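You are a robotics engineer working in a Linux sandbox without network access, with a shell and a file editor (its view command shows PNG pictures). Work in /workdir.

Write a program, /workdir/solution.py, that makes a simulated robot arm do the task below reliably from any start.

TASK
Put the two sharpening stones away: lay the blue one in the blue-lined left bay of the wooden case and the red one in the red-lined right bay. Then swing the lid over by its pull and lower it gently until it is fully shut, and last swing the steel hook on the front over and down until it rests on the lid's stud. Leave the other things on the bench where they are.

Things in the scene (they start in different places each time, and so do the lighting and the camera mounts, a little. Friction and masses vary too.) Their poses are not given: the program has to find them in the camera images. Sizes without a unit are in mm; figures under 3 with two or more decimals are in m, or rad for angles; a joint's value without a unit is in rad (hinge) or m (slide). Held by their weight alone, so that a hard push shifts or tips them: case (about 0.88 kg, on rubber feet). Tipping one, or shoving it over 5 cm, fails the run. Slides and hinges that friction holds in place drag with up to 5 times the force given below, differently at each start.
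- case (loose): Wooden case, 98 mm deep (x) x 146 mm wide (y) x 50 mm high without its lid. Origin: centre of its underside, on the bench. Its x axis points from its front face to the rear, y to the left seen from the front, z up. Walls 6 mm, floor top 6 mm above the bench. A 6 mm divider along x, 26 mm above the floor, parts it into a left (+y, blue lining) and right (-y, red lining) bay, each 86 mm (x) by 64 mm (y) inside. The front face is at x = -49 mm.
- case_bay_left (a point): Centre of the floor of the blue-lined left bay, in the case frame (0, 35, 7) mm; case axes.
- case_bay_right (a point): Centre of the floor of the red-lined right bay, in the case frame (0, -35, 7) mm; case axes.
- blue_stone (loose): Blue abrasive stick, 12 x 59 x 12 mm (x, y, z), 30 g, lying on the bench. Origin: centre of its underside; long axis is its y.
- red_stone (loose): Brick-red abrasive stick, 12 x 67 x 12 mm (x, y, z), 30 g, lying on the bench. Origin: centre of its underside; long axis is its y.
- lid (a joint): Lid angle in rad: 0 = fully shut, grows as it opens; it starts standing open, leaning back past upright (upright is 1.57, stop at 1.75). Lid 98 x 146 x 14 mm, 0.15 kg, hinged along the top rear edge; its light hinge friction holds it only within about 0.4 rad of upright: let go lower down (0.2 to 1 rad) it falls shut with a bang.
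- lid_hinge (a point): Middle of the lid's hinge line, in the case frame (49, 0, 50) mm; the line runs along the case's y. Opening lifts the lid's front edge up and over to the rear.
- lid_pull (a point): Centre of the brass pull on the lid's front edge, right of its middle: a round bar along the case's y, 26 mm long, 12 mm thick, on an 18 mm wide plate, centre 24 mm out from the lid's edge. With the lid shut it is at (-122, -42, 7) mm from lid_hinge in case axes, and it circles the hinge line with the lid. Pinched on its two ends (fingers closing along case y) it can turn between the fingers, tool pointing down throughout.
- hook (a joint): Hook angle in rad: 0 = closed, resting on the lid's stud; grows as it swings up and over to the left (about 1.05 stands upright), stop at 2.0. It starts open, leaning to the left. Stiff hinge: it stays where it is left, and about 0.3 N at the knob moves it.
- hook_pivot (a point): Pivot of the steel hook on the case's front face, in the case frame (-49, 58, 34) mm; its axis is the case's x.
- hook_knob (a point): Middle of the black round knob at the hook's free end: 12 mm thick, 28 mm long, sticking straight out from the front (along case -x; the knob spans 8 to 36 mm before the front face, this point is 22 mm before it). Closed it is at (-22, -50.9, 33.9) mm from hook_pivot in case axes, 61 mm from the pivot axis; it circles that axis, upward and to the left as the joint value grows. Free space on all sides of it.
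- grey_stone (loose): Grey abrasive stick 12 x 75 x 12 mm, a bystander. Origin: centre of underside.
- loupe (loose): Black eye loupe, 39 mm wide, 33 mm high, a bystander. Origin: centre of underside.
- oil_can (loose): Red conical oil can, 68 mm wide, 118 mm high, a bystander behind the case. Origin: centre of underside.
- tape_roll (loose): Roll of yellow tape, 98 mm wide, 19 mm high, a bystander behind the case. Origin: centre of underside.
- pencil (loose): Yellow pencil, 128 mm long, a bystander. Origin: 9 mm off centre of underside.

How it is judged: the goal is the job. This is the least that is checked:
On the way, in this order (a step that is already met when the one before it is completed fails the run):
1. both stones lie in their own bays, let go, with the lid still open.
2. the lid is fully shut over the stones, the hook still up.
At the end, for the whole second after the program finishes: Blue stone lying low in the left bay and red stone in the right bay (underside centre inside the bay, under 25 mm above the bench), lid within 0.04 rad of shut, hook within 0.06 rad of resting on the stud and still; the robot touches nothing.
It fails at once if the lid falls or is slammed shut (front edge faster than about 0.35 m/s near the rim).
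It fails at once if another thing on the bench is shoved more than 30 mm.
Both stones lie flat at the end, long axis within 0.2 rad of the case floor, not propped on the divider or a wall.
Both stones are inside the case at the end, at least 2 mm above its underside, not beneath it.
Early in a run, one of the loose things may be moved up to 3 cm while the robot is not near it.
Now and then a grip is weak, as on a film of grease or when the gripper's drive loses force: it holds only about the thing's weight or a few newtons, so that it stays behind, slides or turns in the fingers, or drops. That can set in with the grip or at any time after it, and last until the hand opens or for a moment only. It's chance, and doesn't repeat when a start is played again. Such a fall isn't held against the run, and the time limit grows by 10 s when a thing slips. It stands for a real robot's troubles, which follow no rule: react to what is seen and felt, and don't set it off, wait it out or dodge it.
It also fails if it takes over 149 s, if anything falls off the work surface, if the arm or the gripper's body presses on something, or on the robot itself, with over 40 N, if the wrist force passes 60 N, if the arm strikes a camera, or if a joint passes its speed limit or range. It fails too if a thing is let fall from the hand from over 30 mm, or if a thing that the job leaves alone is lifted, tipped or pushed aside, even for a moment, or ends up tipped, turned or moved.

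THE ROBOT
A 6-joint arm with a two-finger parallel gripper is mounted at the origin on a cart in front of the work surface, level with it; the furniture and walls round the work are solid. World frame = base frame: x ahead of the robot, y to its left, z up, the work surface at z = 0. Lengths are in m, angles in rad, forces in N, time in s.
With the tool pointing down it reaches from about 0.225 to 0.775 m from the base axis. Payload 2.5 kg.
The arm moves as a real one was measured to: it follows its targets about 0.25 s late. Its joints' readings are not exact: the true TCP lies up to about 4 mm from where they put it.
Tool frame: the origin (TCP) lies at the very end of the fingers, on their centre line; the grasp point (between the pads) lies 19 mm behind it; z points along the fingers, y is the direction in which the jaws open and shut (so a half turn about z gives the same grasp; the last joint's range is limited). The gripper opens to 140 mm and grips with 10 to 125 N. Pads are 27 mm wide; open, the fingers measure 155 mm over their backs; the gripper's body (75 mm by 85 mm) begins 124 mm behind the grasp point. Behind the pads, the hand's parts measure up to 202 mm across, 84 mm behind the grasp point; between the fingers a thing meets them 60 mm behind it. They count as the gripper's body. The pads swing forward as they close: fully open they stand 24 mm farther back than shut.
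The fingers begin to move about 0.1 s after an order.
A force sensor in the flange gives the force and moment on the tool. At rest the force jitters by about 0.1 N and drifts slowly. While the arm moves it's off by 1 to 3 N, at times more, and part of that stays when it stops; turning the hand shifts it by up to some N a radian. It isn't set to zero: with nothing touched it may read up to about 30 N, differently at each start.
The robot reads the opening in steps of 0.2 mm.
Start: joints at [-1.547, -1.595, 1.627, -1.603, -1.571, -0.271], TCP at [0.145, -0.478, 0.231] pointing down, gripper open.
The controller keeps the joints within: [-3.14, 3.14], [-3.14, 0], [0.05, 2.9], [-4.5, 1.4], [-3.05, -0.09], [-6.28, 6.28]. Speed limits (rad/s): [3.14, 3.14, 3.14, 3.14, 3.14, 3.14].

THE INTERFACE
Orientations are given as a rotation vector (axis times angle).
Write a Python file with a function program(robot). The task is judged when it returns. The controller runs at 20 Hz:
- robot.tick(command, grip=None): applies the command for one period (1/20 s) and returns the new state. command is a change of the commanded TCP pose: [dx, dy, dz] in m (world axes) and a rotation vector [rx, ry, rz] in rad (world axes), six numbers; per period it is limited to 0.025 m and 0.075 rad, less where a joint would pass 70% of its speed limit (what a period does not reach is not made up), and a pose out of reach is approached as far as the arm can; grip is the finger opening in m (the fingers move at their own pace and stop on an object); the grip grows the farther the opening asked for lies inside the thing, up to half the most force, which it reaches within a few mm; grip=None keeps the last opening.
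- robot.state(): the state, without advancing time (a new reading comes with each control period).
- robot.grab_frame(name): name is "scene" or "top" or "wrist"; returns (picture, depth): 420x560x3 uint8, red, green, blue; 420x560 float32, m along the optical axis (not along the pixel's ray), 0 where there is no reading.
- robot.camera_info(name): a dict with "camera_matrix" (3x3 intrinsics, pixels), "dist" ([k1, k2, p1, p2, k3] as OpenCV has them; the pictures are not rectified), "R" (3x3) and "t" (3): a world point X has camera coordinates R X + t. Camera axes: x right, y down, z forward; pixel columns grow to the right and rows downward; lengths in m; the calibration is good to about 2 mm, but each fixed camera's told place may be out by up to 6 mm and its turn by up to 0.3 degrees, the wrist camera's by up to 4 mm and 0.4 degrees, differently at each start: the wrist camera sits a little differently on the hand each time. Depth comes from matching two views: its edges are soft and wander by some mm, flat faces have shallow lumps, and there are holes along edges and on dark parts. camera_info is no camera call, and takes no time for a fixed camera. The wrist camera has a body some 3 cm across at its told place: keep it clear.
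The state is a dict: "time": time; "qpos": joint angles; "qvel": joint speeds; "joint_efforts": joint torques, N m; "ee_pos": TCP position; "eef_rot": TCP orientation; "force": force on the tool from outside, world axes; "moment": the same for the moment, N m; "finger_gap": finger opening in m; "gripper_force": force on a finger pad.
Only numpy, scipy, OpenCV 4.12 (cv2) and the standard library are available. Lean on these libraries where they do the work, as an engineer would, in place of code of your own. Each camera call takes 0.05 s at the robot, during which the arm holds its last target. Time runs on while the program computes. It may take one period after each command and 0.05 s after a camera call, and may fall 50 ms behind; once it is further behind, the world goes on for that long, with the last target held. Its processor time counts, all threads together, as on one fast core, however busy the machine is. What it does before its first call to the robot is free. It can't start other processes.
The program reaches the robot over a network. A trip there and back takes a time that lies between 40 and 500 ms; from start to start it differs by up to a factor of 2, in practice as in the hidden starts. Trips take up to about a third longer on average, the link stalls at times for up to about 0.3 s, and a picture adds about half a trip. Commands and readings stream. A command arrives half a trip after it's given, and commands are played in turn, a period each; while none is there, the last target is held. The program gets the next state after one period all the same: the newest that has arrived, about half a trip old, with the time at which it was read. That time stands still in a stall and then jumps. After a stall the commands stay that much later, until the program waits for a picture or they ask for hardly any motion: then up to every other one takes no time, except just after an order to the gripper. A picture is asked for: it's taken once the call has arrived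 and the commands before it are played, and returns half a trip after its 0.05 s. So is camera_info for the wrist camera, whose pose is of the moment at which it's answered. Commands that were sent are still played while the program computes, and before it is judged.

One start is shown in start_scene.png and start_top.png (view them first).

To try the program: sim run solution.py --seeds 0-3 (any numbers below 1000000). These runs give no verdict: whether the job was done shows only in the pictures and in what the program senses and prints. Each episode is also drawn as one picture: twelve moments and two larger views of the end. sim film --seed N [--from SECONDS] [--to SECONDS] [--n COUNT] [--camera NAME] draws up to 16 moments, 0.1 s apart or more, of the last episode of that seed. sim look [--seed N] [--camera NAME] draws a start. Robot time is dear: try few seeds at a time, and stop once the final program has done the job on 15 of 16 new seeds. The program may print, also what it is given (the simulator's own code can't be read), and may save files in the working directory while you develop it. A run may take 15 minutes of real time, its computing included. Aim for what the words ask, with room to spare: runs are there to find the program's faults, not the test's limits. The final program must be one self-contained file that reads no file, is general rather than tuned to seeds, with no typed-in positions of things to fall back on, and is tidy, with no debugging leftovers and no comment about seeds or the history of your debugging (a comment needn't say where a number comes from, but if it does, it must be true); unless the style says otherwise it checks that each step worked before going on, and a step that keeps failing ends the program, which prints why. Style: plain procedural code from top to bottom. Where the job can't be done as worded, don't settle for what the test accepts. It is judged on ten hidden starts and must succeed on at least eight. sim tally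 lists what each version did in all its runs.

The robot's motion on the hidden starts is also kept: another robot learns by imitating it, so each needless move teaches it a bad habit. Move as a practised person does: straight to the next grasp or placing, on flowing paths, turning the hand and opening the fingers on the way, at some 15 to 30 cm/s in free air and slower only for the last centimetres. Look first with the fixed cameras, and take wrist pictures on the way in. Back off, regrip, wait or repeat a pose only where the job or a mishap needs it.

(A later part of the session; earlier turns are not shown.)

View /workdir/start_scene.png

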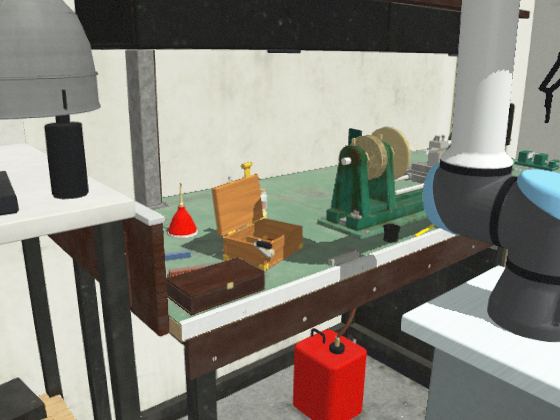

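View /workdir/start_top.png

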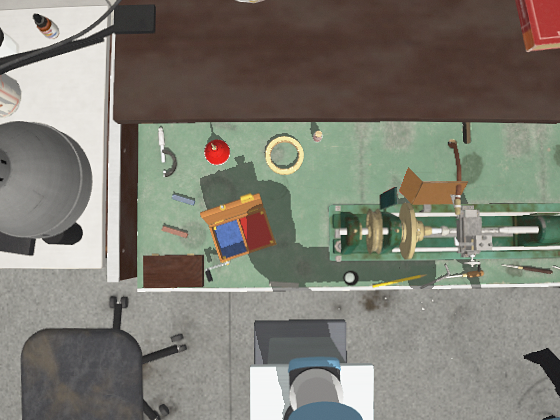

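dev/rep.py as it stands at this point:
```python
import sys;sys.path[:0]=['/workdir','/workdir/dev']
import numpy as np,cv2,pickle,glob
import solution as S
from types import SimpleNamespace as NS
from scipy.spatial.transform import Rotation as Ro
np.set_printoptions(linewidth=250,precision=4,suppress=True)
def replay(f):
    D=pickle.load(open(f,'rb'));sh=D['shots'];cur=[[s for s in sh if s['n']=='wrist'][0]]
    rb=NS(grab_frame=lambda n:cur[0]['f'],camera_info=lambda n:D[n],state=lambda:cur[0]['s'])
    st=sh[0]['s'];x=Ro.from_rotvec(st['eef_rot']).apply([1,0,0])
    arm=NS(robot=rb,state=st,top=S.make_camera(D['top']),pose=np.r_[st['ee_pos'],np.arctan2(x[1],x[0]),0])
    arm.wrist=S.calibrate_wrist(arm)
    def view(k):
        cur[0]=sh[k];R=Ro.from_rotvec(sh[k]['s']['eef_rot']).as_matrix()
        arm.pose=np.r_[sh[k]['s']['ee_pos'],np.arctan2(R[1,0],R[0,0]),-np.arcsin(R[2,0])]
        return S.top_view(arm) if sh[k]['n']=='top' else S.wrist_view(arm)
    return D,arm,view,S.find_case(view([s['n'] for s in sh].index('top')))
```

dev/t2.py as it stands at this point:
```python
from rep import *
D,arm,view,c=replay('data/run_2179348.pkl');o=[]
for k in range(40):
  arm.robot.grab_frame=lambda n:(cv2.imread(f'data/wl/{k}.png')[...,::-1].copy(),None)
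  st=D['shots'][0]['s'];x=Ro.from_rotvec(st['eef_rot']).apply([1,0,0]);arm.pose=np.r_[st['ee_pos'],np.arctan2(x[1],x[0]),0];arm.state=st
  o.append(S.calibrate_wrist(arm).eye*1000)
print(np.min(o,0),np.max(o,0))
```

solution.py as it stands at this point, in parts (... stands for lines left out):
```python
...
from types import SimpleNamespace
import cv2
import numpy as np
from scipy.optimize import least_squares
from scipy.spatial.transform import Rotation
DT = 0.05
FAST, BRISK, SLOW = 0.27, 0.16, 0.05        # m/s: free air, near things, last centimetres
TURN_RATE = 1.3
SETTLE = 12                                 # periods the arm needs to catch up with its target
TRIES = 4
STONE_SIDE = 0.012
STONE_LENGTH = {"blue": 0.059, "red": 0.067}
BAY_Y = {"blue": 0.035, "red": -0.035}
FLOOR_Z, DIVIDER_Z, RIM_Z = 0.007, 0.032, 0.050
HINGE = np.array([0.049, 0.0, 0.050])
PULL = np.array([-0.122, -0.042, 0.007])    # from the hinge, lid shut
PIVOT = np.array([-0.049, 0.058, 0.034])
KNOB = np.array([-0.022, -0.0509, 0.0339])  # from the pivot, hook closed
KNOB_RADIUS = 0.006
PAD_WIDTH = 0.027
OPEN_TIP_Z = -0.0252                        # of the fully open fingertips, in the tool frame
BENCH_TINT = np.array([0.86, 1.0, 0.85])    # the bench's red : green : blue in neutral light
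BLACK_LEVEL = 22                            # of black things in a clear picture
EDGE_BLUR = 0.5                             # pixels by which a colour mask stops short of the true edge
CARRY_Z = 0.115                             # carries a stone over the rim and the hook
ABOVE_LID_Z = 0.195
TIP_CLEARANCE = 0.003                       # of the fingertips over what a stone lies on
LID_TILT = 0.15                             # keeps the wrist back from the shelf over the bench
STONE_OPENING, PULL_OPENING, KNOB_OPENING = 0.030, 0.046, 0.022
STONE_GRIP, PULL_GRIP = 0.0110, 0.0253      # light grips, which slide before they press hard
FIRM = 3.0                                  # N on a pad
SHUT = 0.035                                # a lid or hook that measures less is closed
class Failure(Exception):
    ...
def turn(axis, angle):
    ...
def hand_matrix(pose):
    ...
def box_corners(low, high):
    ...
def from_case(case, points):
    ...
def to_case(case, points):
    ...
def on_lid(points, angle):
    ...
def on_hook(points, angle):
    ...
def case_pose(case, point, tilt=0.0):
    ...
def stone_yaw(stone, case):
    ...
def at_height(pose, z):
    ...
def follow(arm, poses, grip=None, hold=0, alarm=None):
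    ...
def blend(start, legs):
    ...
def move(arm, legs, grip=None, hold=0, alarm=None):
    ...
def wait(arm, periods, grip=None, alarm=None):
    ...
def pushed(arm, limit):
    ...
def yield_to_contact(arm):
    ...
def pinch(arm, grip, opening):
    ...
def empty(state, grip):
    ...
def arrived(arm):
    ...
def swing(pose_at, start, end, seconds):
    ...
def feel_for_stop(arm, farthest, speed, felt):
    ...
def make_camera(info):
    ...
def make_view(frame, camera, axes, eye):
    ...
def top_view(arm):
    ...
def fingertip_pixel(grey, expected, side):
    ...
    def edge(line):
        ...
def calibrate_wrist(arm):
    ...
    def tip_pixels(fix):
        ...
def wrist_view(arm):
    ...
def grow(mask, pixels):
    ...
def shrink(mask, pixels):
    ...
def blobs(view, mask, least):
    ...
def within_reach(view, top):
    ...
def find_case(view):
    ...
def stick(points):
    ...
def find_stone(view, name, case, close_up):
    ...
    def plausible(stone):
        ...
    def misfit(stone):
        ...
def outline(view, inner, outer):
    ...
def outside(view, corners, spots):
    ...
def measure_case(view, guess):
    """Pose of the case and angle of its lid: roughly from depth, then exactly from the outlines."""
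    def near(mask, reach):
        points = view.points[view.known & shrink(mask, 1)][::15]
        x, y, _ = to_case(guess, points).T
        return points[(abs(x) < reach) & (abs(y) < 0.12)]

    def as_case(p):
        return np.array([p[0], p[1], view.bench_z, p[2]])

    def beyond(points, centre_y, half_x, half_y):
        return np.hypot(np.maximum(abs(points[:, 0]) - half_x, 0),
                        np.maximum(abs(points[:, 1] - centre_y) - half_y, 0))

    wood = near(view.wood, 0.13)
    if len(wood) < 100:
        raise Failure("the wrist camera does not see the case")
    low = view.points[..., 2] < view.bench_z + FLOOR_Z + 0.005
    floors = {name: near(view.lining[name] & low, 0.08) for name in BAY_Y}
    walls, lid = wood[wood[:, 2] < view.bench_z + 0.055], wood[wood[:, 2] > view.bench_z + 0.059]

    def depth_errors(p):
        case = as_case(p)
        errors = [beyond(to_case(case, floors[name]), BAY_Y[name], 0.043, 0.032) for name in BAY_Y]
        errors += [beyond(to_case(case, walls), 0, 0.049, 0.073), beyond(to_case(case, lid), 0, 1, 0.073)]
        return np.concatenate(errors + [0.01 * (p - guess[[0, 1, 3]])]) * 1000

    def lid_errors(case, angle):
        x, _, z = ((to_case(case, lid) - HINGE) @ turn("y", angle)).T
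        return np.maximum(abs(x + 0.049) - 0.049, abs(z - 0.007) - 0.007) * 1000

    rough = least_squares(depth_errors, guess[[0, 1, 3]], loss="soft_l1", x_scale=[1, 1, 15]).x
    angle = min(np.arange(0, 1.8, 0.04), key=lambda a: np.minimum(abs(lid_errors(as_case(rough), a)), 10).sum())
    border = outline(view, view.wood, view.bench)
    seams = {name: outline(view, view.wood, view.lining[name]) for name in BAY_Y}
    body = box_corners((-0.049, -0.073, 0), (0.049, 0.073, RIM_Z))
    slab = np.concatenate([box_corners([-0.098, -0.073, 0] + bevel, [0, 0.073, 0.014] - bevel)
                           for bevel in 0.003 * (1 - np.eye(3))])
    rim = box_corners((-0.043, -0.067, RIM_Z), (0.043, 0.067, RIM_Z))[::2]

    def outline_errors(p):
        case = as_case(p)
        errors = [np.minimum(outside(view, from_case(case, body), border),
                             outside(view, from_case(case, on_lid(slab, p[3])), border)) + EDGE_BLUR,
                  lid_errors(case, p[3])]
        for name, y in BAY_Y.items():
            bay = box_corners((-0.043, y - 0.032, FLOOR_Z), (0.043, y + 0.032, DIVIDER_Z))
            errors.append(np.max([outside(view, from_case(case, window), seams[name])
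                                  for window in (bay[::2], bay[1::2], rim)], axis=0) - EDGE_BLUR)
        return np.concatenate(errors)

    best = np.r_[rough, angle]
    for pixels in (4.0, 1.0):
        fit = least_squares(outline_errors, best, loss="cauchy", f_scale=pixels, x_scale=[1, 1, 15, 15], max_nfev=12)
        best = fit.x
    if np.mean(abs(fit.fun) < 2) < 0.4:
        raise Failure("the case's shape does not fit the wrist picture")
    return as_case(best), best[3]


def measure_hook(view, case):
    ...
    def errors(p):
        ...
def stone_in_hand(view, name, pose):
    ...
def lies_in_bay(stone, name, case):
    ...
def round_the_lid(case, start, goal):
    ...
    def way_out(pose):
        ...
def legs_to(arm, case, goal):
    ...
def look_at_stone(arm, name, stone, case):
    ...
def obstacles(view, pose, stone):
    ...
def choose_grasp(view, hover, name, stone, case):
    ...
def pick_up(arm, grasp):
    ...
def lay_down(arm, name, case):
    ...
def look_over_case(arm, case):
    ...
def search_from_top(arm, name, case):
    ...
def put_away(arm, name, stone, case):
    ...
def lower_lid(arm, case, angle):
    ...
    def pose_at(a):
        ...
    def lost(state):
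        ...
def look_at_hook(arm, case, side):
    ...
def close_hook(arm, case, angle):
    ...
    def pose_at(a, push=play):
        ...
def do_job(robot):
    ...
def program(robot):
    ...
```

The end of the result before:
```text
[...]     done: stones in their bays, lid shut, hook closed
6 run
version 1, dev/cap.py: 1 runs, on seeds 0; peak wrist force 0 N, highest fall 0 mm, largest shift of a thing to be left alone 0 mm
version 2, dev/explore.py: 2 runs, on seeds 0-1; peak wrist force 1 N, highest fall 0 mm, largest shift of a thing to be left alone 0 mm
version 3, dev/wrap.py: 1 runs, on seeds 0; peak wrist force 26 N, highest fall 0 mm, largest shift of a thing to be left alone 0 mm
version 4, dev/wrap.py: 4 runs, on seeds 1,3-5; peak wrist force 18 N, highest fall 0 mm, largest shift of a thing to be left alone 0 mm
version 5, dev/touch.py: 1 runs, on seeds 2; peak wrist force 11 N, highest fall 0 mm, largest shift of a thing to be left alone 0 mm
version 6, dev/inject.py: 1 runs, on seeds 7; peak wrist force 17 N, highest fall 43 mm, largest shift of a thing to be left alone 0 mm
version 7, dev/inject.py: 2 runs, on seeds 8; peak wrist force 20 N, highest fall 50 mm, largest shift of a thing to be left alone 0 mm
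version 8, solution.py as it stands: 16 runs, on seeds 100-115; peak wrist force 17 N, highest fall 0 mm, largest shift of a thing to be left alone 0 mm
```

```bash
cd /workdir; sim run dev/wrap.py --seeds 113 | tail -9; f=$(ls -t data/run_*|head -1); cat > dev/t2.py <<E
from rep import *
D,arm,view,c=replay('$f');o=[]
for k in (-2,-1):
  v=view(k);c,l=S.measure_case(v,c);p=D['shots'][k]['f'][0];s=np.s_[160:300,200:360]
  h=cv2.cvtColor(p,cv2.COLOR_RGB2HSV);print(c,l,h[195:225:4,272].T)
  o.append(cv2.resize(np.hstack([p[s][...,::-1]]+[np.dstack([m[s]*255]*3).astype(np.uint8) for m in (v.dull,v.known)]),None,fx=3,fy=3,interpolation=0))
cv2.imwrite('dev/a.png',np.vstack(o))
E
python3 dev/t2.py
```

View /workdir/dev/a.png

```text
     26.8 find_stone ([0.4882, 0.1044, 0.0108], [-0.97, -0.23, -0.0], 0.0652, 0.0096)
     35.7 measure_case ([0.4788, 0.138, -0.0018, 0.2494], 0.015)
     35.7 measure_hook 1.64
     42.3 measure_case ([0.4786, 0.1385, -0.0018, 0.2477], 0.015)
     42.3 measure_hook -0.002
    done: stones in their bays, lid shut, hook closed
    data/run_2210802.pkl
seed 113 drawn, picture: /workdir/pics/film_29_113.png
1 run
[ 0.4788  0.138  -0.0018  0.2494] 0.014819913192362403 [[120 120 135 130 128 130 128 135]
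 [  9   5  17  13  18  14  19  10]
 [ 56  56  59  58  58  55  53  52]]
[ 0.4786  0.1385 -0.0018  0.2477] 0.015305816418718757 [[150 120 120 120 120 120 150  15]
 [ 13  18  12  18  12  12   6 138]
 [ 39  42  42  42  41  42  40  94]]
```

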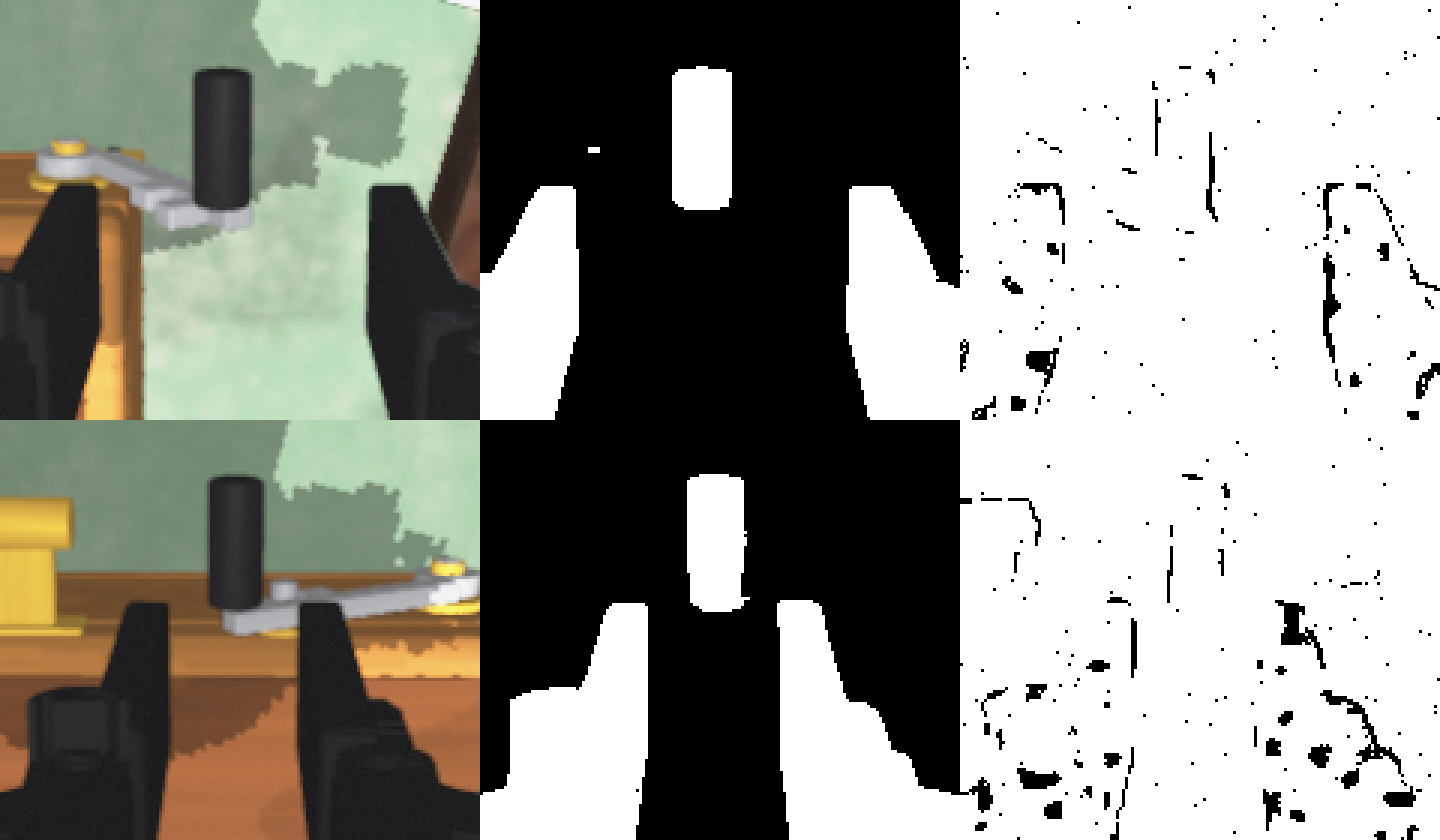

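```bash
cd /workdir; ls pics/*_113.png; cp $(ls -tr pics/film*_113.png | head -1) dev/b.png
```

View /workdir/dev/b.png

```text
pics/film_28_113.png
pics/film_29_113.png
```

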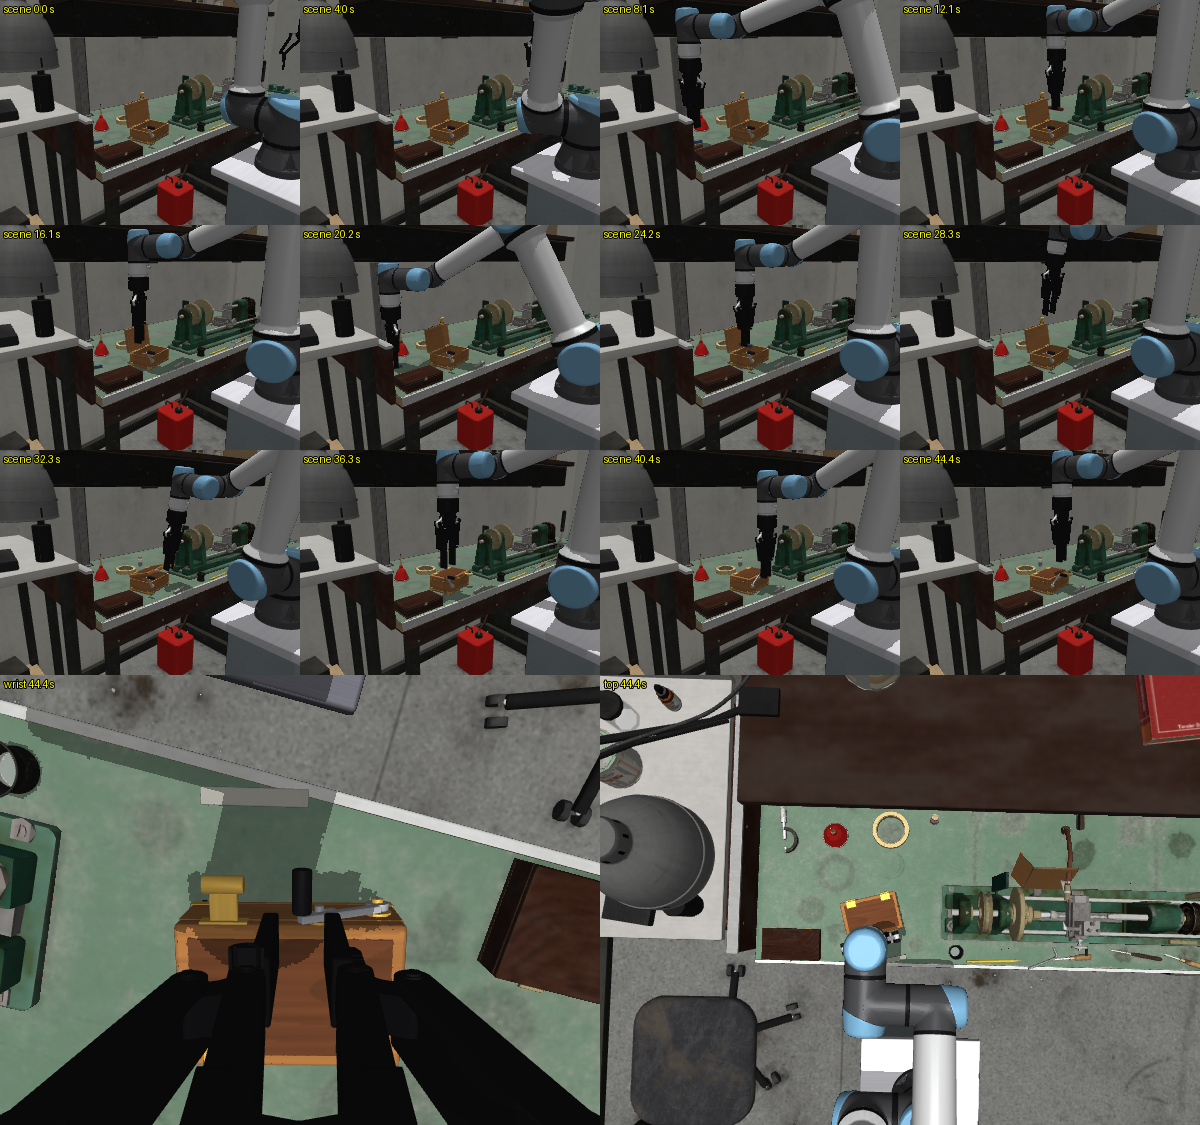

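```bash
cd /workdir; cat > dev/t3.py <<'E'
from rep import *
src=open('solution.py').read()
T=type(S)('T');exec(src.replace('return as_case(best), best[3]','return as_case(best),best[3],rough,angle,np.mean(abs(fit.fun)<2),fit.nfev'),T.__dict__)
for f in sorted(glob.glob('data/run_*')):
  D,arm,view,c=replay(f);print(f)
  for m in D['marks']:
    if m[0]!='measure_case':continue
    v=view(m[2]-1);g=m[3][0];c,l,r,a,q,n=T.measure_case(v,g)
    print('  lid %.2f/%.2f'%(a,l),'rough err',((r-c[[0,1,3]])*1000).round(1),'guess err',((g-c)[[0,1,3]]*1000).round(1),'%.2f'%q,n)
E
python3 dev/t3.py
```

```text
data/run_2179348.pkl
  lid 1.72/1.71 rough err [-0.4  1.1 -4.6] guess err [ 3.   4.2 13.6] 0.86 5
  lid 1.72/1.72 rough err [-0.5 -1.4  6.1] guess err [ 1.  -1.2 -1.7] 0.88 4
  lid 1.72/1.72 rough err [  0.5   1.1 -10.5] guess err [-1.1 -0.3 -4.5] 0.92 4
  lid 0.00/0.01 rough err [-16.9   1.7 -84.8] guess err [ 0.6 -1.6  6.1] 0.65 5
  lid 0.00/0.01 rough err [ -15.5   -4.2 -226.1] guess err [-0.6  1.8  7.5] 0.79 6
data/run_2184606.pkl
  lid 1.72/1.73 rough err [ 0.2  1.1 -0.4] guess err [-5.3  9.6 13.7] 0.86 5
  lid 1.76/1.72 rough err [ -1.7   0.1 -15.3] guess err [-0.1  0.5 -1.7] 0.91 4
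  lid 1.72/1.72 rough err [-0.2 -1.5  4.5] guess err [ 0.7 -0.2 -1. ] 0.89 4
  lid 1.72/1.73 rough err [0.5 1.  2.7] guess err [-0.6 -0.4  2.7] 0.87 4
  lid 0.00/0.01 rough err [ -5.2  -1.7 -10.9] guess err [ 0.6 -0.6  4.5] 0.64 11
  lid 0.00/0.01 rough err [ -16.4   -6.1 -144.5] guess err [-1.2  1.5  2.5] 0.86 6
data/run_2188393.pkl
  lid 1.68/1.69 rough err [ -0.   -2.3 -15.7] guess err [-18.8  16.7   5.9] 0.81 4
  lid 1.72/1.68 rough err [ -2.   -0.3 -39. ] guess err [-0.6  0.3 -1.8] 0.95 4
  lid 1.68/1.69 rough err [  0.6  -0.5 -10.9] guess err [-0.2 -0.6  0.2] 0.95 4
  lid 0.00/0.01 rough err [-1.5  0.3  2.7] guess err [ 0.4 -0.1  2.7] 0.60 4
  lid 0.00/0.01 rough err [-3.3 -0.3 -2.5] guess err [-0.3  0.1 -2.4] 0.92 5
data/run_2188412.pkl
  lid 1.76/1.74 rough err [ -1.9   0.2 -41.1] guess err [-0.8 -3.2  9.5] 0.88 4
  lid 1.76/1.74 rough err [-2.  -1.2 34.9] guess err [0.3 0.  1.2] 0.84 4
  lid 1.72/1.74 rough err [ 0.5  0.4 -3.5] guess err [-0.7  0.   1.5] 0.90 4
  lid 0.00/0.01 rough err [-2.6 -0.6 -3.6] guess err [ 0.5 -0.1  2.8] 0.70 4
  lid 0.00/0.01 rough err [ -14.    -6.3 -202.6] guess err [-0.3  0.1  2.4] 0.75 6
data/run_2188549.pkl
  lid 1.72/1.70 rough err [-1.3 -0.3  7.6] guess err [-6.   4.2  9.3] 0.94 5
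  lid 1.72/1.71 rough err [-1.1  0.  14. ] guess err [ 0.4  0.2 -2.5] 0.86 5
  lid 1.68/1.71 rough err [ 0.4  1.1 -2.3] guess err [-0.8 -0.5 -0.2] 0.90 4
  lid 0.00/0.02 rough err [-4.   0.9  2.1] guess err [0.5 0.2 1.8] 0.72 5
  lid 0.00/0.02 rough err [-16.5  -1.3   3.8] guess err [-0.5  0.1  4.4] 0.80 8
data/run_2197074.pkl
  lid 1.64/1.66 rough err [-0.3  1.3  1.1] guess err [1.7 2.2 8.7] 0.90 4
  lid 1.68/1.66 rough err [-1.1  1.1  1.7] guess err [ 0.1 -0.1  2. ] 0.89 4
  lid 1.68/1.66 rough err [-0.4 -0.2 -0.9] guess err [ 0.2 -0.1 -0.3] 0.74 4
  lid 1.64/1.67 rough err [  0.6   1.  -11.1] guess err [-0.5  0.1 -3.4] 0.88 4
  lid 0.00/0.01 rough err [-1.7 -0.2 -9.4] guess err [-0.  -0.8 -0.7] 0.62 5
  lid 0.00/0.01 rough err [-5.4 -0.3 59.2] guess err [-0.5  0.6  3. ] 0.81 6
data/run_2198182.pkl
  lid 1.68/1.68 rough err [ 0.3  0.7 -9.3] guess err [-1.8  0.1 -1.2] 0.80 4
data/run_2201704.pkl
  lid 1.68/1.68 rough err [ 0.3  0.9 -7.3] guess err [-1.5  0.2  8.5] 0.78 4
  lid 1.68/1.67 rough err [ -0.4   0.2 -11. ] guess err [0.6 0.4 2.5] 0.67 4
  lid 1.68/1.68 rough err [  0.3   1.  -12.2] guess err [-0.6 -0.4 -3.3] 0.80 5
  lid 1.68/1.67 rough err [-1.3  1.2  8.4] guess err [0.1 0.7 4.4] 0.96 4
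  lid 1.68/1.68 rough err [ 0.3  1.4 -8.5] guess err [-0.3 -0.8 -4. ] 0.78 4
  lid 1.64/1.63 rough err [ 0.3  0.4 -9.6] guess err [ 0.1 -0.2 -1.1] 0.81 4
  lid 0.76/0.73 rough err [-2.   0.2 16.9] guess err [ 0.   0.  -0.3] 0.75 6
  lid 0.00/0.02 rough err [-4.8  0.5 52.2] guess err [0.4 0.5 5.3] 0.60 4
  lid 0.00/0.01 rough err [-26.9  -7.9  -1.8] guess err [-0.4 -0.  -0.6] 0.73 6
data/run_2210802.pkl
  lid 1.72/1.71 rough err [ -1.4   0.3 -11.6] guess err [5.8 4.8 0.5] 0.85 4
  lid 1.72/1.71 rough err [-0.3 -1.5 -5. ] guess err [ 0.2  0.2 -1.8] 0.89 4
  lid 1.72/1.71 rough err [ 0.3  1.  -8.6] guess err [-0.3 -0.3 -0.8] 0.92 5
  lid 0.00/0.01 rough err [-2.4  0.5 -7.6] guess err [-0.3  0.2  2.3] 0.73 5
  lid 0.00/0.02 rough err [-26.9  -7.1   0.6] guess err [ 0.2 -0.5  1.7] 0.76 7
```

```bash
cd /workdir; python3 - <<'E'
s=open('solution.py').read()
def rep(a,b):
    global s
    assert a in s,a
    s=s.replace(a,b)
rep('''    rough = least_squares(depth_errors, guess[[0, 1, 3]], loss="soft_l1", x_scale=[1, 1, 15]).x
''','''    rough = guess[[0, 1, 3]]
    if min(len(points) for points in floors.values()) > 20:     # depth places the case only while its bays show
        rough = least_squares(depth_errors, rough, loss="soft_l1", x_scale=[1, 1, 15]).x
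''')
open('solution.py','w').write(s)
E
cat > dev/t3.py <<'E'
from rep import *
src=open('solution.py').read()
T=type(S)('T');exec(src.replace('return as_case(best), best[3]','return as_case(best),best[3],fit.fun,len(border),len(lid),[len(p) for p in floors.values()]'),T.__dict__)
rng=np.random.default_rng(0);fl=[]
for f in sorted(glob.glob('data/run_*')):
  D,arm,view,c=replay(f)
  for m in D['marks']:
    if m[0]!='measure_case':continue
    v=view(m[2]-1);g=m[3][0];c,l,r,nb,nl,n=T.measure_case(v,g);r=abs(r)<2
    big=l>1 and arm.pose[2]<.15
    e=np.max([abs(T.measure_case(v,c+rng.choice([-1,1],4)*([.028,.028,0,.1] if big else [.005,.005,0,.04]))[0]-c) for _ in range(4)],0)*1000
    if l>.1:fl.append(min(n))
    if l<.1 or e.max()>1:print('%.3f'%l,((g-c)*1000).round(1),'all %.2f border %.2f (%d) lid %.2f (%d)'%(r.mean(),r[:nb].mean(),nb,r[nb:nb+nl].mean(),nl),n,e.round(1),round(S.measure_hook(v,c),3))
print(sorted(fl)[:8])
E
python3 dev/t3.py
```

```text
0.012 [ 0.6 -1.6  0.1  6.1] all 0.65 border 0.54 (522) lid 0.94 (1012) [0, 0] [0. 0. 0. 0.] 1.708
0.013 [-0.6  1.8 -0.6  7.5] all 0.79 border 0.71 (590) lid 0.88 (935) [0, 0] [0. 0. 0. 0.] -0.0
0.010 [ 0.6 -0.6 -0.1  4.5] all 0.64 border 0.75 (363) lid 0.95 (963) [0, 0] [0. 0. 0. 0.] 1.758
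0.012 [-1.2  1.5  0.   2.5] all 0.86 border 0.76 (544) lid 0.94 (783) [0, 0] [0. 0. 0. 0.] -0.004
0.014 [ 0.4 -0.1  0.1  2.7] all 0.60 border 0.65 (399) lid 0.93 (686) [0, 0] [0. 0. 0. 0.] 1.546
0.012 [-0.3  0.1 -0.3 -2.4] all 0.92 border 0.93 (438) lid 0.92 (675) [0, 0] [0. 0. 0. 0.] 0.011
0.013 [ 0.5 -0.1 -0.   2.8] all 0.70 border 0.66 (422) lid 0.95 (975) [0, 0] [0. 0. 0. 0.] 1.558
0.012 [-0.3  0.1 -0.2  2.4] all 0.75 border 0.67 (314) lid 0.91 (811) [0, 0] [0. 0. 0. 0.] -0.014
0.016 [ 0.5  0.2 -0.2  1.8] all 0.72 border 0.74 (370) lid 0.93 (883) [0, 0] [0. 0. 0. 0.] 1.596
0.017 [-0.5  0.1 -0.2  4.4] all 0.80 border 0.76 (529) lid 0.86 (806) [0, 0] [0. 0. 0. 0.] -0.006
0.011 [-0.  -0.8  0.  -0.7] all 0.62 border 0.48 (582) lid 0.94 (908) [0, 0] [0. 0. 0. 0.] 1.796
0.012 [-0.5  0.6 -0.2  3. ] all 0.81 border 0.73 (560) lid 0.93 (774) [0, 0] [0. 0. 0. 0.] -0.002
0.015 [ 0.4  0.5 -0.2  5.3] all 0.60 border 0.80 (339) lid 0.95 (713) [0, 0] [0. 0. 0. 0.] 1.497
0.014 [-0.4 -0.  -0.2 -0.6] all 0.73 border 0.75 (559) lid 0.93 (762) [0, 0] [0. 0. 0. 0.] -0.011
0.015 [-0.3  0.2 -0.3  2.3] all 0.73 border 0.67 (393) lid 0.93 (798) [0, 0] [0. 0. 0. 0.] 1.64
0.015 [ 0.2 -0.5 -0.1  1.7] all 0.76 border 0.68 (302) lid 0.91 (782) [0, 0] [0. 0. 0. 0.] -0.002
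[77, 164, 178, 181, 187, 189, 190, 191]
```

```bash
cd /workdir; python3 - <<'E'
s=open('solution.py').read()
def rep(a,b):
    global s
    assert a in s,a
    s=s.replace(a,b)
rep('''    if min(len(points) for points in floors.values()) > 20:     # depth places the case only while its bays show
''','''    bays_show = min(len(points) for points in floors.values()) > 20
    if bays_show:       # without them, depth says too little about where the case stands
''')
rep("view.lining[name]) for name in BAY_Y}\n    body","view.lining[name]) for name in BAY_Y if bays_show}\n    body")
rep('''        for name, y in BAY_Y.items():
            bay = box_corners((-0.043, y - 0.032, FLOOR_Z), (0.043, y + 0.032, DIVIDER_Z))
            errors.append(np.max([outside(view, from_case(case, window), seams[name])
''','''        for name, seam in seams.items():
            bay = box_corners((-0.043, BAY_Y[name] - 0.032, FLOOR_Z), (0.043, BAY_Y[name] + 0.032, DIVIDER_Z))
            errors.append(np.max([outside(view, from_case(case, window), seam)
''')
open('solution.py','w').write(s)
E
python3 dev/t3.py | cut -c1-130; sed -n '/^def find_stone/,/^def measure_hook/p' solution.py; sim run solution.py --seeds 200-207 | grep -v -e drawn -e printed
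```

```text
0.012 [ 0.6 -1.6  0.1  6.2] all 0.80 border 0.54 (522) lid 0.94 (1012) [0, 0] [0. 0. 0. 0.] 1.708
0.013 [-0.6  1.8 -0.6  7.1] all 0.81 border 0.71 (590) lid 0.88 (935) [0, 0] [0. 0. 0. 0.] -0.0
0.010 [ 0.6 -0.6 -0.1  4.8] all 0.90 border 0.75 (363) lid 0.95 (963) [0, 0] [0. 0. 0. 0.] 1.757
0.012 [-1.2  1.6  0.   2.5] all 0.87 border 0.76 (544) lid 0.94 (783) [0, 0] [0. 0. 0. 0.] -0.004
0.014 [ 0.4 -0.1  0.1  2.7] all 0.83 border 0.65 (399) lid 0.93 (686) [0, 0] [0. 0. 0. 0.] 1.546
0.012 [-0.3  0.1 -0.3 -2.4] all 0.92 border 0.93 (438) lid 0.92 (675) [0, 0] [0. 0. 0. 0.] 0.011
0.013 [ 0.5 -0.1 -0.   2.8] all 0.86 border 0.66 (422) lid 0.95 (975) [0, 0] [0. 0. 0. 0.] 1.558
0.012 [-0.3  0.1 -0.2  3.6] all 0.85 border 0.67 (314) lid 0.91 (811) [0, 0] [0. 0. 0. 0.] -0.014
0.016 [ 0.5  0.2 -0.2  2.2] all 0.88 border 0.74 (370) lid 0.93 (883) [0, 0] [0. 0. 0. 0.] 1.596
0.017 [-0.5  0.1 -0.2  4.4] all 0.82 border 0.76 (529) lid 0.86 (806) [0, 0] [0. 0. 0. 0.] -0.006
0.011 [-0.  -0.7  0.  -0.7] all 0.76 border 0.48 (582) lid 0.94 (908) [0, 0] [0. 0. 0. 0.] 1.796
0.012 [-0.5  0.6 -0.2  3. ] all 0.85 border 0.73 (560) lid 0.93 (774) [0, 0] [0. 0. 0. 0.] -0.002
0.015 [ 0.4  0.5 -0.2  5.5] all 0.90 border 0.80 (339) lid 0.95 (713) [0, 0] [0. 0. 0. 0.] 1.497
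0.014 [-0.4  0.  -0.2 -0.1] all 0.86 border 0.75 (559) lid 0.93 (762) [0, 0] [0. 0. 0. 0.] -0.011
0.015 [-0.3  0.2 -0.3  2.2] all 0.85 border 0.67 (393) lid 0.93 (798) [0, 0] [0. 0. 0. 0.] 1.64
0.015 [ 0.2 -0.5 -0.1  1.6] all 0.84 border 0.68 (302) lid 0.91 (782) [0, 0] [0. 0. 0. 0.] -0.002
[77, 164, 178, 181, 187, 189, 190, 191]
def find_stone(view, name, case, close_up):
    """The stone of this colour near the case, or None. Only a close-up tells it apart in or on the case."""
    def plausible(stone):
        x, y, z = abs(to_case(case, stone.centre))
        return (0.5 < stone.length / STONE_LENGTH[name] < 1.2 and 0.006 < stone.width < 0.018
                and (np.hypot(x, y) < 0.4 and z < 0.016 or x < 0.065 and y < 0.095))

    def misfit(stone):
        return (abs(stone.length - STONE_LENGTH[name]) + 2 * abs(stone.width - STONE_SIDE)
                + abs(stone.centre[2] - STONE_SIDE / 2))

    # A stone's top face is paler than the rest, but one that has been dropped may lie on its side.
    stones, low = [], within_reach(view, 0.085)
    for mask in (view.stone_top[name] & low, view.stone[name] & low):
        x, y, z = to_case(case, view.points[mask]).T
        if close_up:
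            mask[mask] = (abs(x) > 0.049) | (abs(y) > 0.073) | (z > FLOOR_Z + 0.005)
            mask = shrink(mask, 1)
        else:
            mask[mask] = (abs(x) > 0.052) | (abs(y) > 0.076)
        stones += [stick(points) for points in blobs(view, mask, 150 if close_up else 30)]
    return min(filter(plausible, stones), key=misfit, default=None)


def outline(view, inner, outer):
    """Points of the image plane on the edge of one mask where the other mask lies beyond it."""
    near, found = grow(outer, 2), []
    for a, b in ((np.s_[:-1], np.s_[1:]), (np.s_[:, :-1], np.s_[:, 1:])):
        edge = (inner[a] != inner[b]) & np.where(inner[a], near[b], near[a])
        found.append((view.rays[a][edge] + view.rays[b][edge])[:, :2] / 2)
    found = np.concatenate(found)
    return found[::1 + len(found) // 600]


def outside(view, corners, spots):
    """How many pixels each spot lies outside the picture of a convex body (negative: inside)."""
    seen = (corners - view.eye) @ view.axes
    seen = seen[:, :2] / seen[:, 2:]
    hull = seen[cv2.convexHull(seen.astype(np.float32), returnPoints=False)[:, 0]]
    sides = np.roll(hull, -1, 0) - hull
    normals = sides[:, ::-1] * [1, -1] / np.linalg.norm(sides, axis=1)[:, None]
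    return (spots @ normals.T - (hull * normals).sum(1)).max(1) * view.focal


def measure_case(view, guess):
    """Pose of the case and angle of its lid: roughly from depth, then exactly from the outlines."""
    def near(mask, reach):
        points = view.points[view.known & shrink(mask, 1)][::15]
        x, y, _ = to_case(guess, points).T
        return points[(abs(x) < reach) & (abs(y) < 0.12)]

    def as_case(p):
        return np.array([p[0], p[1], view.bench_z, p[2]])

    def beyond(points, centre_y, half_x, half_y):
        return np.hypot(np.maximum(abs(points[:, 0]) - half_x, 0),
                        np.maximum(abs(points[:, 1] - centre_y) - half_y, 0))

    wood = near(view.wood, 0.13)
    if len(wood) < 100:
        raise Failure("the wrist camera does not see the case")
    low = view.points[..., 2] < view.bench_z + FLOOR_Z + 0.005
    floors = {name: near(view.lining[name] & low, 0.08) for name in BAY_Y}
    walls, lid = wood[wood[:, 2] < view.bench_z + 0.055], wood[wood[:, 2] > view.bench_z + 0.059]

    def depth_errors(p):
        case = as_case(p)
        errors = [beyond(to_case(case, floors[name]), BAY_Y[name], 0.043, 0.032) for name in BAY_Y]
        errors += [beyond(to_case(case, walls), 0, 0.049, 0.073), beyond(to_case(case, lid), 0, 1, 0.073)]
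        return np.concatenate(errors + [0.01 * (p - guess[[0, 1, 3]])]) * 1000

    def lid_errors(case, angle):
        x, _, z = ((to_case(case, lid) - HINGE) @ turn("y", angle)).T
        return np.maximum(abs(x + 0.049) - 0.049, abs(z - 0.007) - 0.007) * 1000

    rough = guess[[0, 1, 3]]
    bays_show = min(len(points) for points in floors.values()) > 20
    if bays_show:       # without them, depth says too little about where the case stands
        rough = least_squares(depth_errors, rough, loss="soft_l1", x_scale=[1, 1, 15]).x
    angle = min(np.arange(0, 1.8, 0.04), key=lambda a: np.minimum(abs(lid_errors(as_case(rough), a)), 10).sum())
    border = outline(view, view.wood, view.bench)
    seams = {name: outline(view, view.wood, view.lining[name]) for name in BAY_Y if bays_show}
    body = box_corners((-0.049, -0.073, 0), (0.049, 0.073, RIM_Z))
    slab = np.concatenate([box_corners([-0.098, -0.073, 0] + bevel, [0, 0.073, 0.014] - bevel)
                           for bevel in 0.003 * (1 - np.eye(3))])
    rim = box_corners((-0.043, -0.067, RIM_Z), (0.043, 0.067, RIM_Z))[::2]

    def outline_errors(p):
        case = as_case(p)
        errors = [np.minimum(outside(view, from_case(case, body), border),
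                             outside(view, from_case(case, on_lid(slab, p[3])), border)) + EDGE_BLUR,
                  lid_errors(case, p[3])]
        for name, seam in seams.items():
            bay = box_corners((-0.043, BAY_Y[name] - 0.032, FLOOR_Z), (0.043, BAY_Y[name] + 0.032, DIVIDER_Z))
            errors.append(np.max([outside(view, from_case(case, window), seam)
                                  for window in (bay[::2], bay[1::2], rim)], axis=0) - EDGE_BLUR)
        return np.concatenate(errors)

    best = np.r_[rough, angle]
    for pixels in (4.0, 1.0):
        fit = least_squares(outline_errors, best, loss="cauchy", f_scale=pixels, x_scale=[1, 1, 15, 15], max_nfev=12)
        best = fit.x
    if np.mean(abs(fit.fun) < 2) < 0.4:
        raise Failure("the case's shape does not fit the wrist picture")
    return as_case(best), best[3]


def measure_hook(view, case):
seed 200: ran (45.67 s, 0.92 s of it while the program computed)
  peaks (forces smoothed over 0.04 s; joint_speed as a share of its limit): {'wrist_N': 13.84, 'joint_speed': 0.35}
    done: stones in their bays, lid shut, hook closed
seed 201: ran (47.63 s, 1.22 s of it while the program computed)
  peaks (forces smoothed over 0.04 s; joint_speed as a share of its limit): {'wrist_N': 13.24, 'joint_speed': 0.36}
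    done: stones in their bays, lid shut, hook closed
seed 202: ran (47.72 s, 1.12 s of it while the program computed)
  peaks (forces smoothed over 0.04 s; joint_speed as a share of its limit): {'wrist_N': 14.68, 'joint_speed': 0.38}
    done: stones in their bays, lid shut, hook closed
seed 203: ran (45.59 s, 0.96 s of it while the program computed)
  peaks (forces smoothed over 0.04 s; joint_speed as a share of its limit): {'wrist_N': 10.65, 'joint_speed': 0.32}
    done: stones in their bays, lid shut, hook closed
seed 204: ran (46.03 s, 0.65 s of it while the program computed)
  peaks (forces smoothed over 0.04 s; joint_speed as a share of its limit): {'wrist_N': 10.41, 'joint_speed': 0.35}
    done: stones in their bays, lid shut, hook closed
seed 205: ran (46.16 s, 0.51 s of it while the program computed)
  peaks (forces smoothed over 0.04 s; joint_speed as a share of its limit): {'wrist_N': 12.51, 'joint_speed': 0.36}
    done: stones in their bays, lid shut, hook closed
seed 206: ran (50.38 s, 0.56 s of it while the program computed)
  peaks (forces smoothed over 0.04 s; joint_speed as a share of its limit): {'wrist_N': 12.39, 'joint_speed': 0.37}
    the red stone slipped out of the fingers
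    done: stones in their bays, lid shut, hook closed
seed 207: ran (44.23 s, 1.21 s of it while the program computed)
  peaks (forces smoothed over 0.04 s; joint_speed as a share of its limit): {'wrist_N': 12.83, 'joint_speed': 0.35}
    done: stones in their bays, lid shut, hook closed
8 run
```

```bash
cd /workdir; sim run solution.py --seeds 208-215 | grep -v -e drawn -e printed; sim tally | tail -3
python3 - <<'E'
import cv2,numpy as np,glob
o=[]
for s in range(200,216):
    im=cv2.imread(glob.glob(f'pics/film_*_{s}.png')[-1]);c=cv2.convertScaleAbs(im[845:1000,150:450],alpha=1.4);c=cv2.resize(c,None,fx=1.5,fy=1.5);cv2.putText(c,str(s),(5,20),0,.6,(255,255,255));o.append(c)
cv2.imwrite('dev/a.png',np.vstack([np.hstack(o[i:i+4]) for i in range(0,16,4)]))
E
```

View /workdir/dev/a.png

```text
seed 208: ran (45.88 s, 0.5 s of it while the program computed)
  peaks (forces smoothed over 0.04 s; joint_speed as a share of its limit): {'wrist_N': 14.69, 'joint_speed': 0.41}
    done: stones in their bays, lid shut, hook closed
seed 209: ran (44.15 s, 0.28 s of it while the program computed)
  peaks (forces smoothed over 0.04 s; joint_speed as a share of its limit): {'wrist_N': 8.76, 'joint_speed': 0.39}
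    done: stones in their bays, lid shut, hook closed
seed 210: ran (52.73 s, 0.42 s of it while the program computed)
  peaks (forces smoothed over 0.04 s; joint_speed as a share of its limit): {'wrist_N': 15.3, 'joint_speed': 0.41}
    the blue stone slipped out of the fingers
    done: stones in their bays, lid shut, hook closed
seed 211: ran (43.35 s, 0.33 s of it while the program computed)
  peaks (forces smoothed over 0.04 s; joint_speed as a share of its limit): {'wrist_N': 13.71, 'joint_speed': 0.33}
    done: stones in their bays, lid shut, hook closed
seed 212: ran (42.14 s, 0.36 s of it while the program computed)
  peaks (forces smoothed over 0.04 s; joint_speed as a share of its limit): {'wrist_N': 9.22, 'joint_speed': 0.35}
    done: stones in their bays, lid shut, hook closed
seed 213: ran (43.23 s, 0.29 s of it while the program computed)
  peaks (forces smoothed over 0.04 s; joint_speed as a share of its limit): {'wrist_N': 11.96, 'joint_speed': 0.42}
    done: stones in their bays, lid shut, hook closed
seed 214: ran (47.51 s, 0.42 s of it while the program computed)
  peaks (forces smoothed over 0.04 s; joint_speed as a share of its limit): {'wrist_N': 15.71, 'joint_speed': 0.32}
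    done: stones in their bays, lid shut, hook closed
seed 215: ran (41.83 s, 0.36 s of it while the program computed)
  peaks (forces smoothed over 0.04 s; joint_speed as a share of its limit): {'wrist_N': 11.24, 'joint_speed': 0.31}
    done: stones in their bays, lid shut, hook closed
8 run
version 8, solution.py: 16 runs, on seeds 100-115; peak wrist force 17 N, highest fall 0 mm, largest shift of a thing to be left alone 0 mm
version 9, dev/wrap.py: 1 runs, on seeds 113; peak wrist force 14 N, highest fall 0 mm, largest shift of a thing to be left alone 0 mm
version 10, solution.py as it stands: 16 runs, on seeds 200-215; peak wrist force 16 N, highest fall 1 mm, largest shift of a thing to be left alone 0 mm
```

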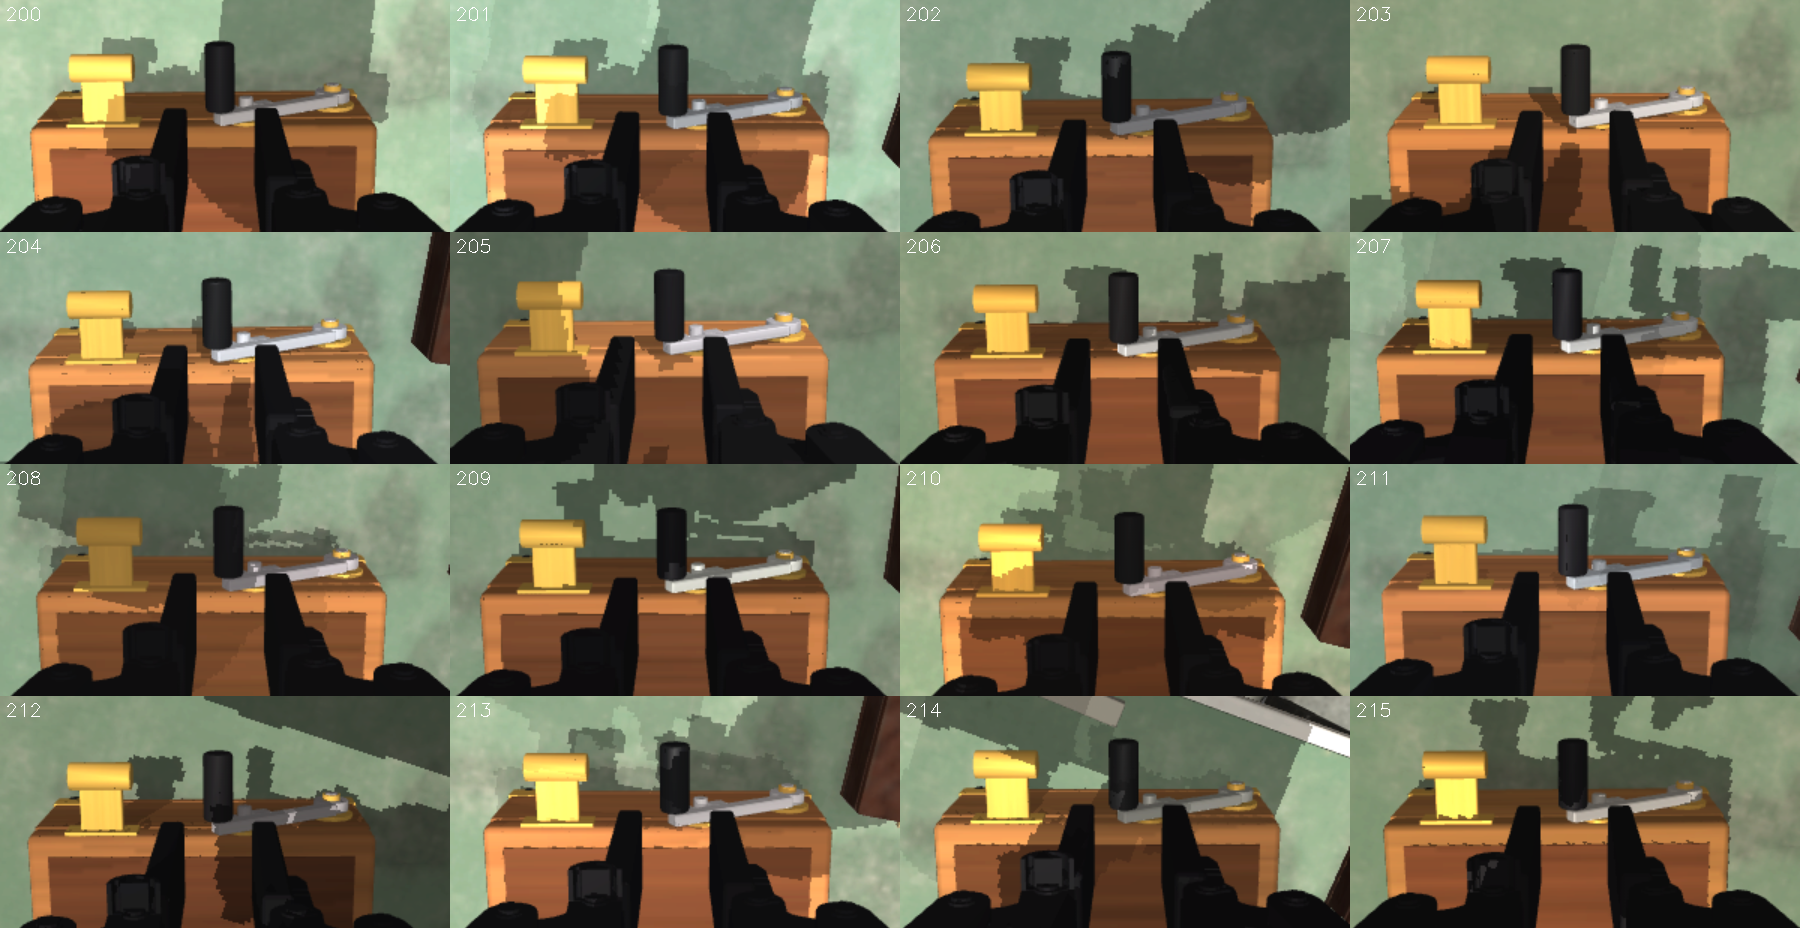

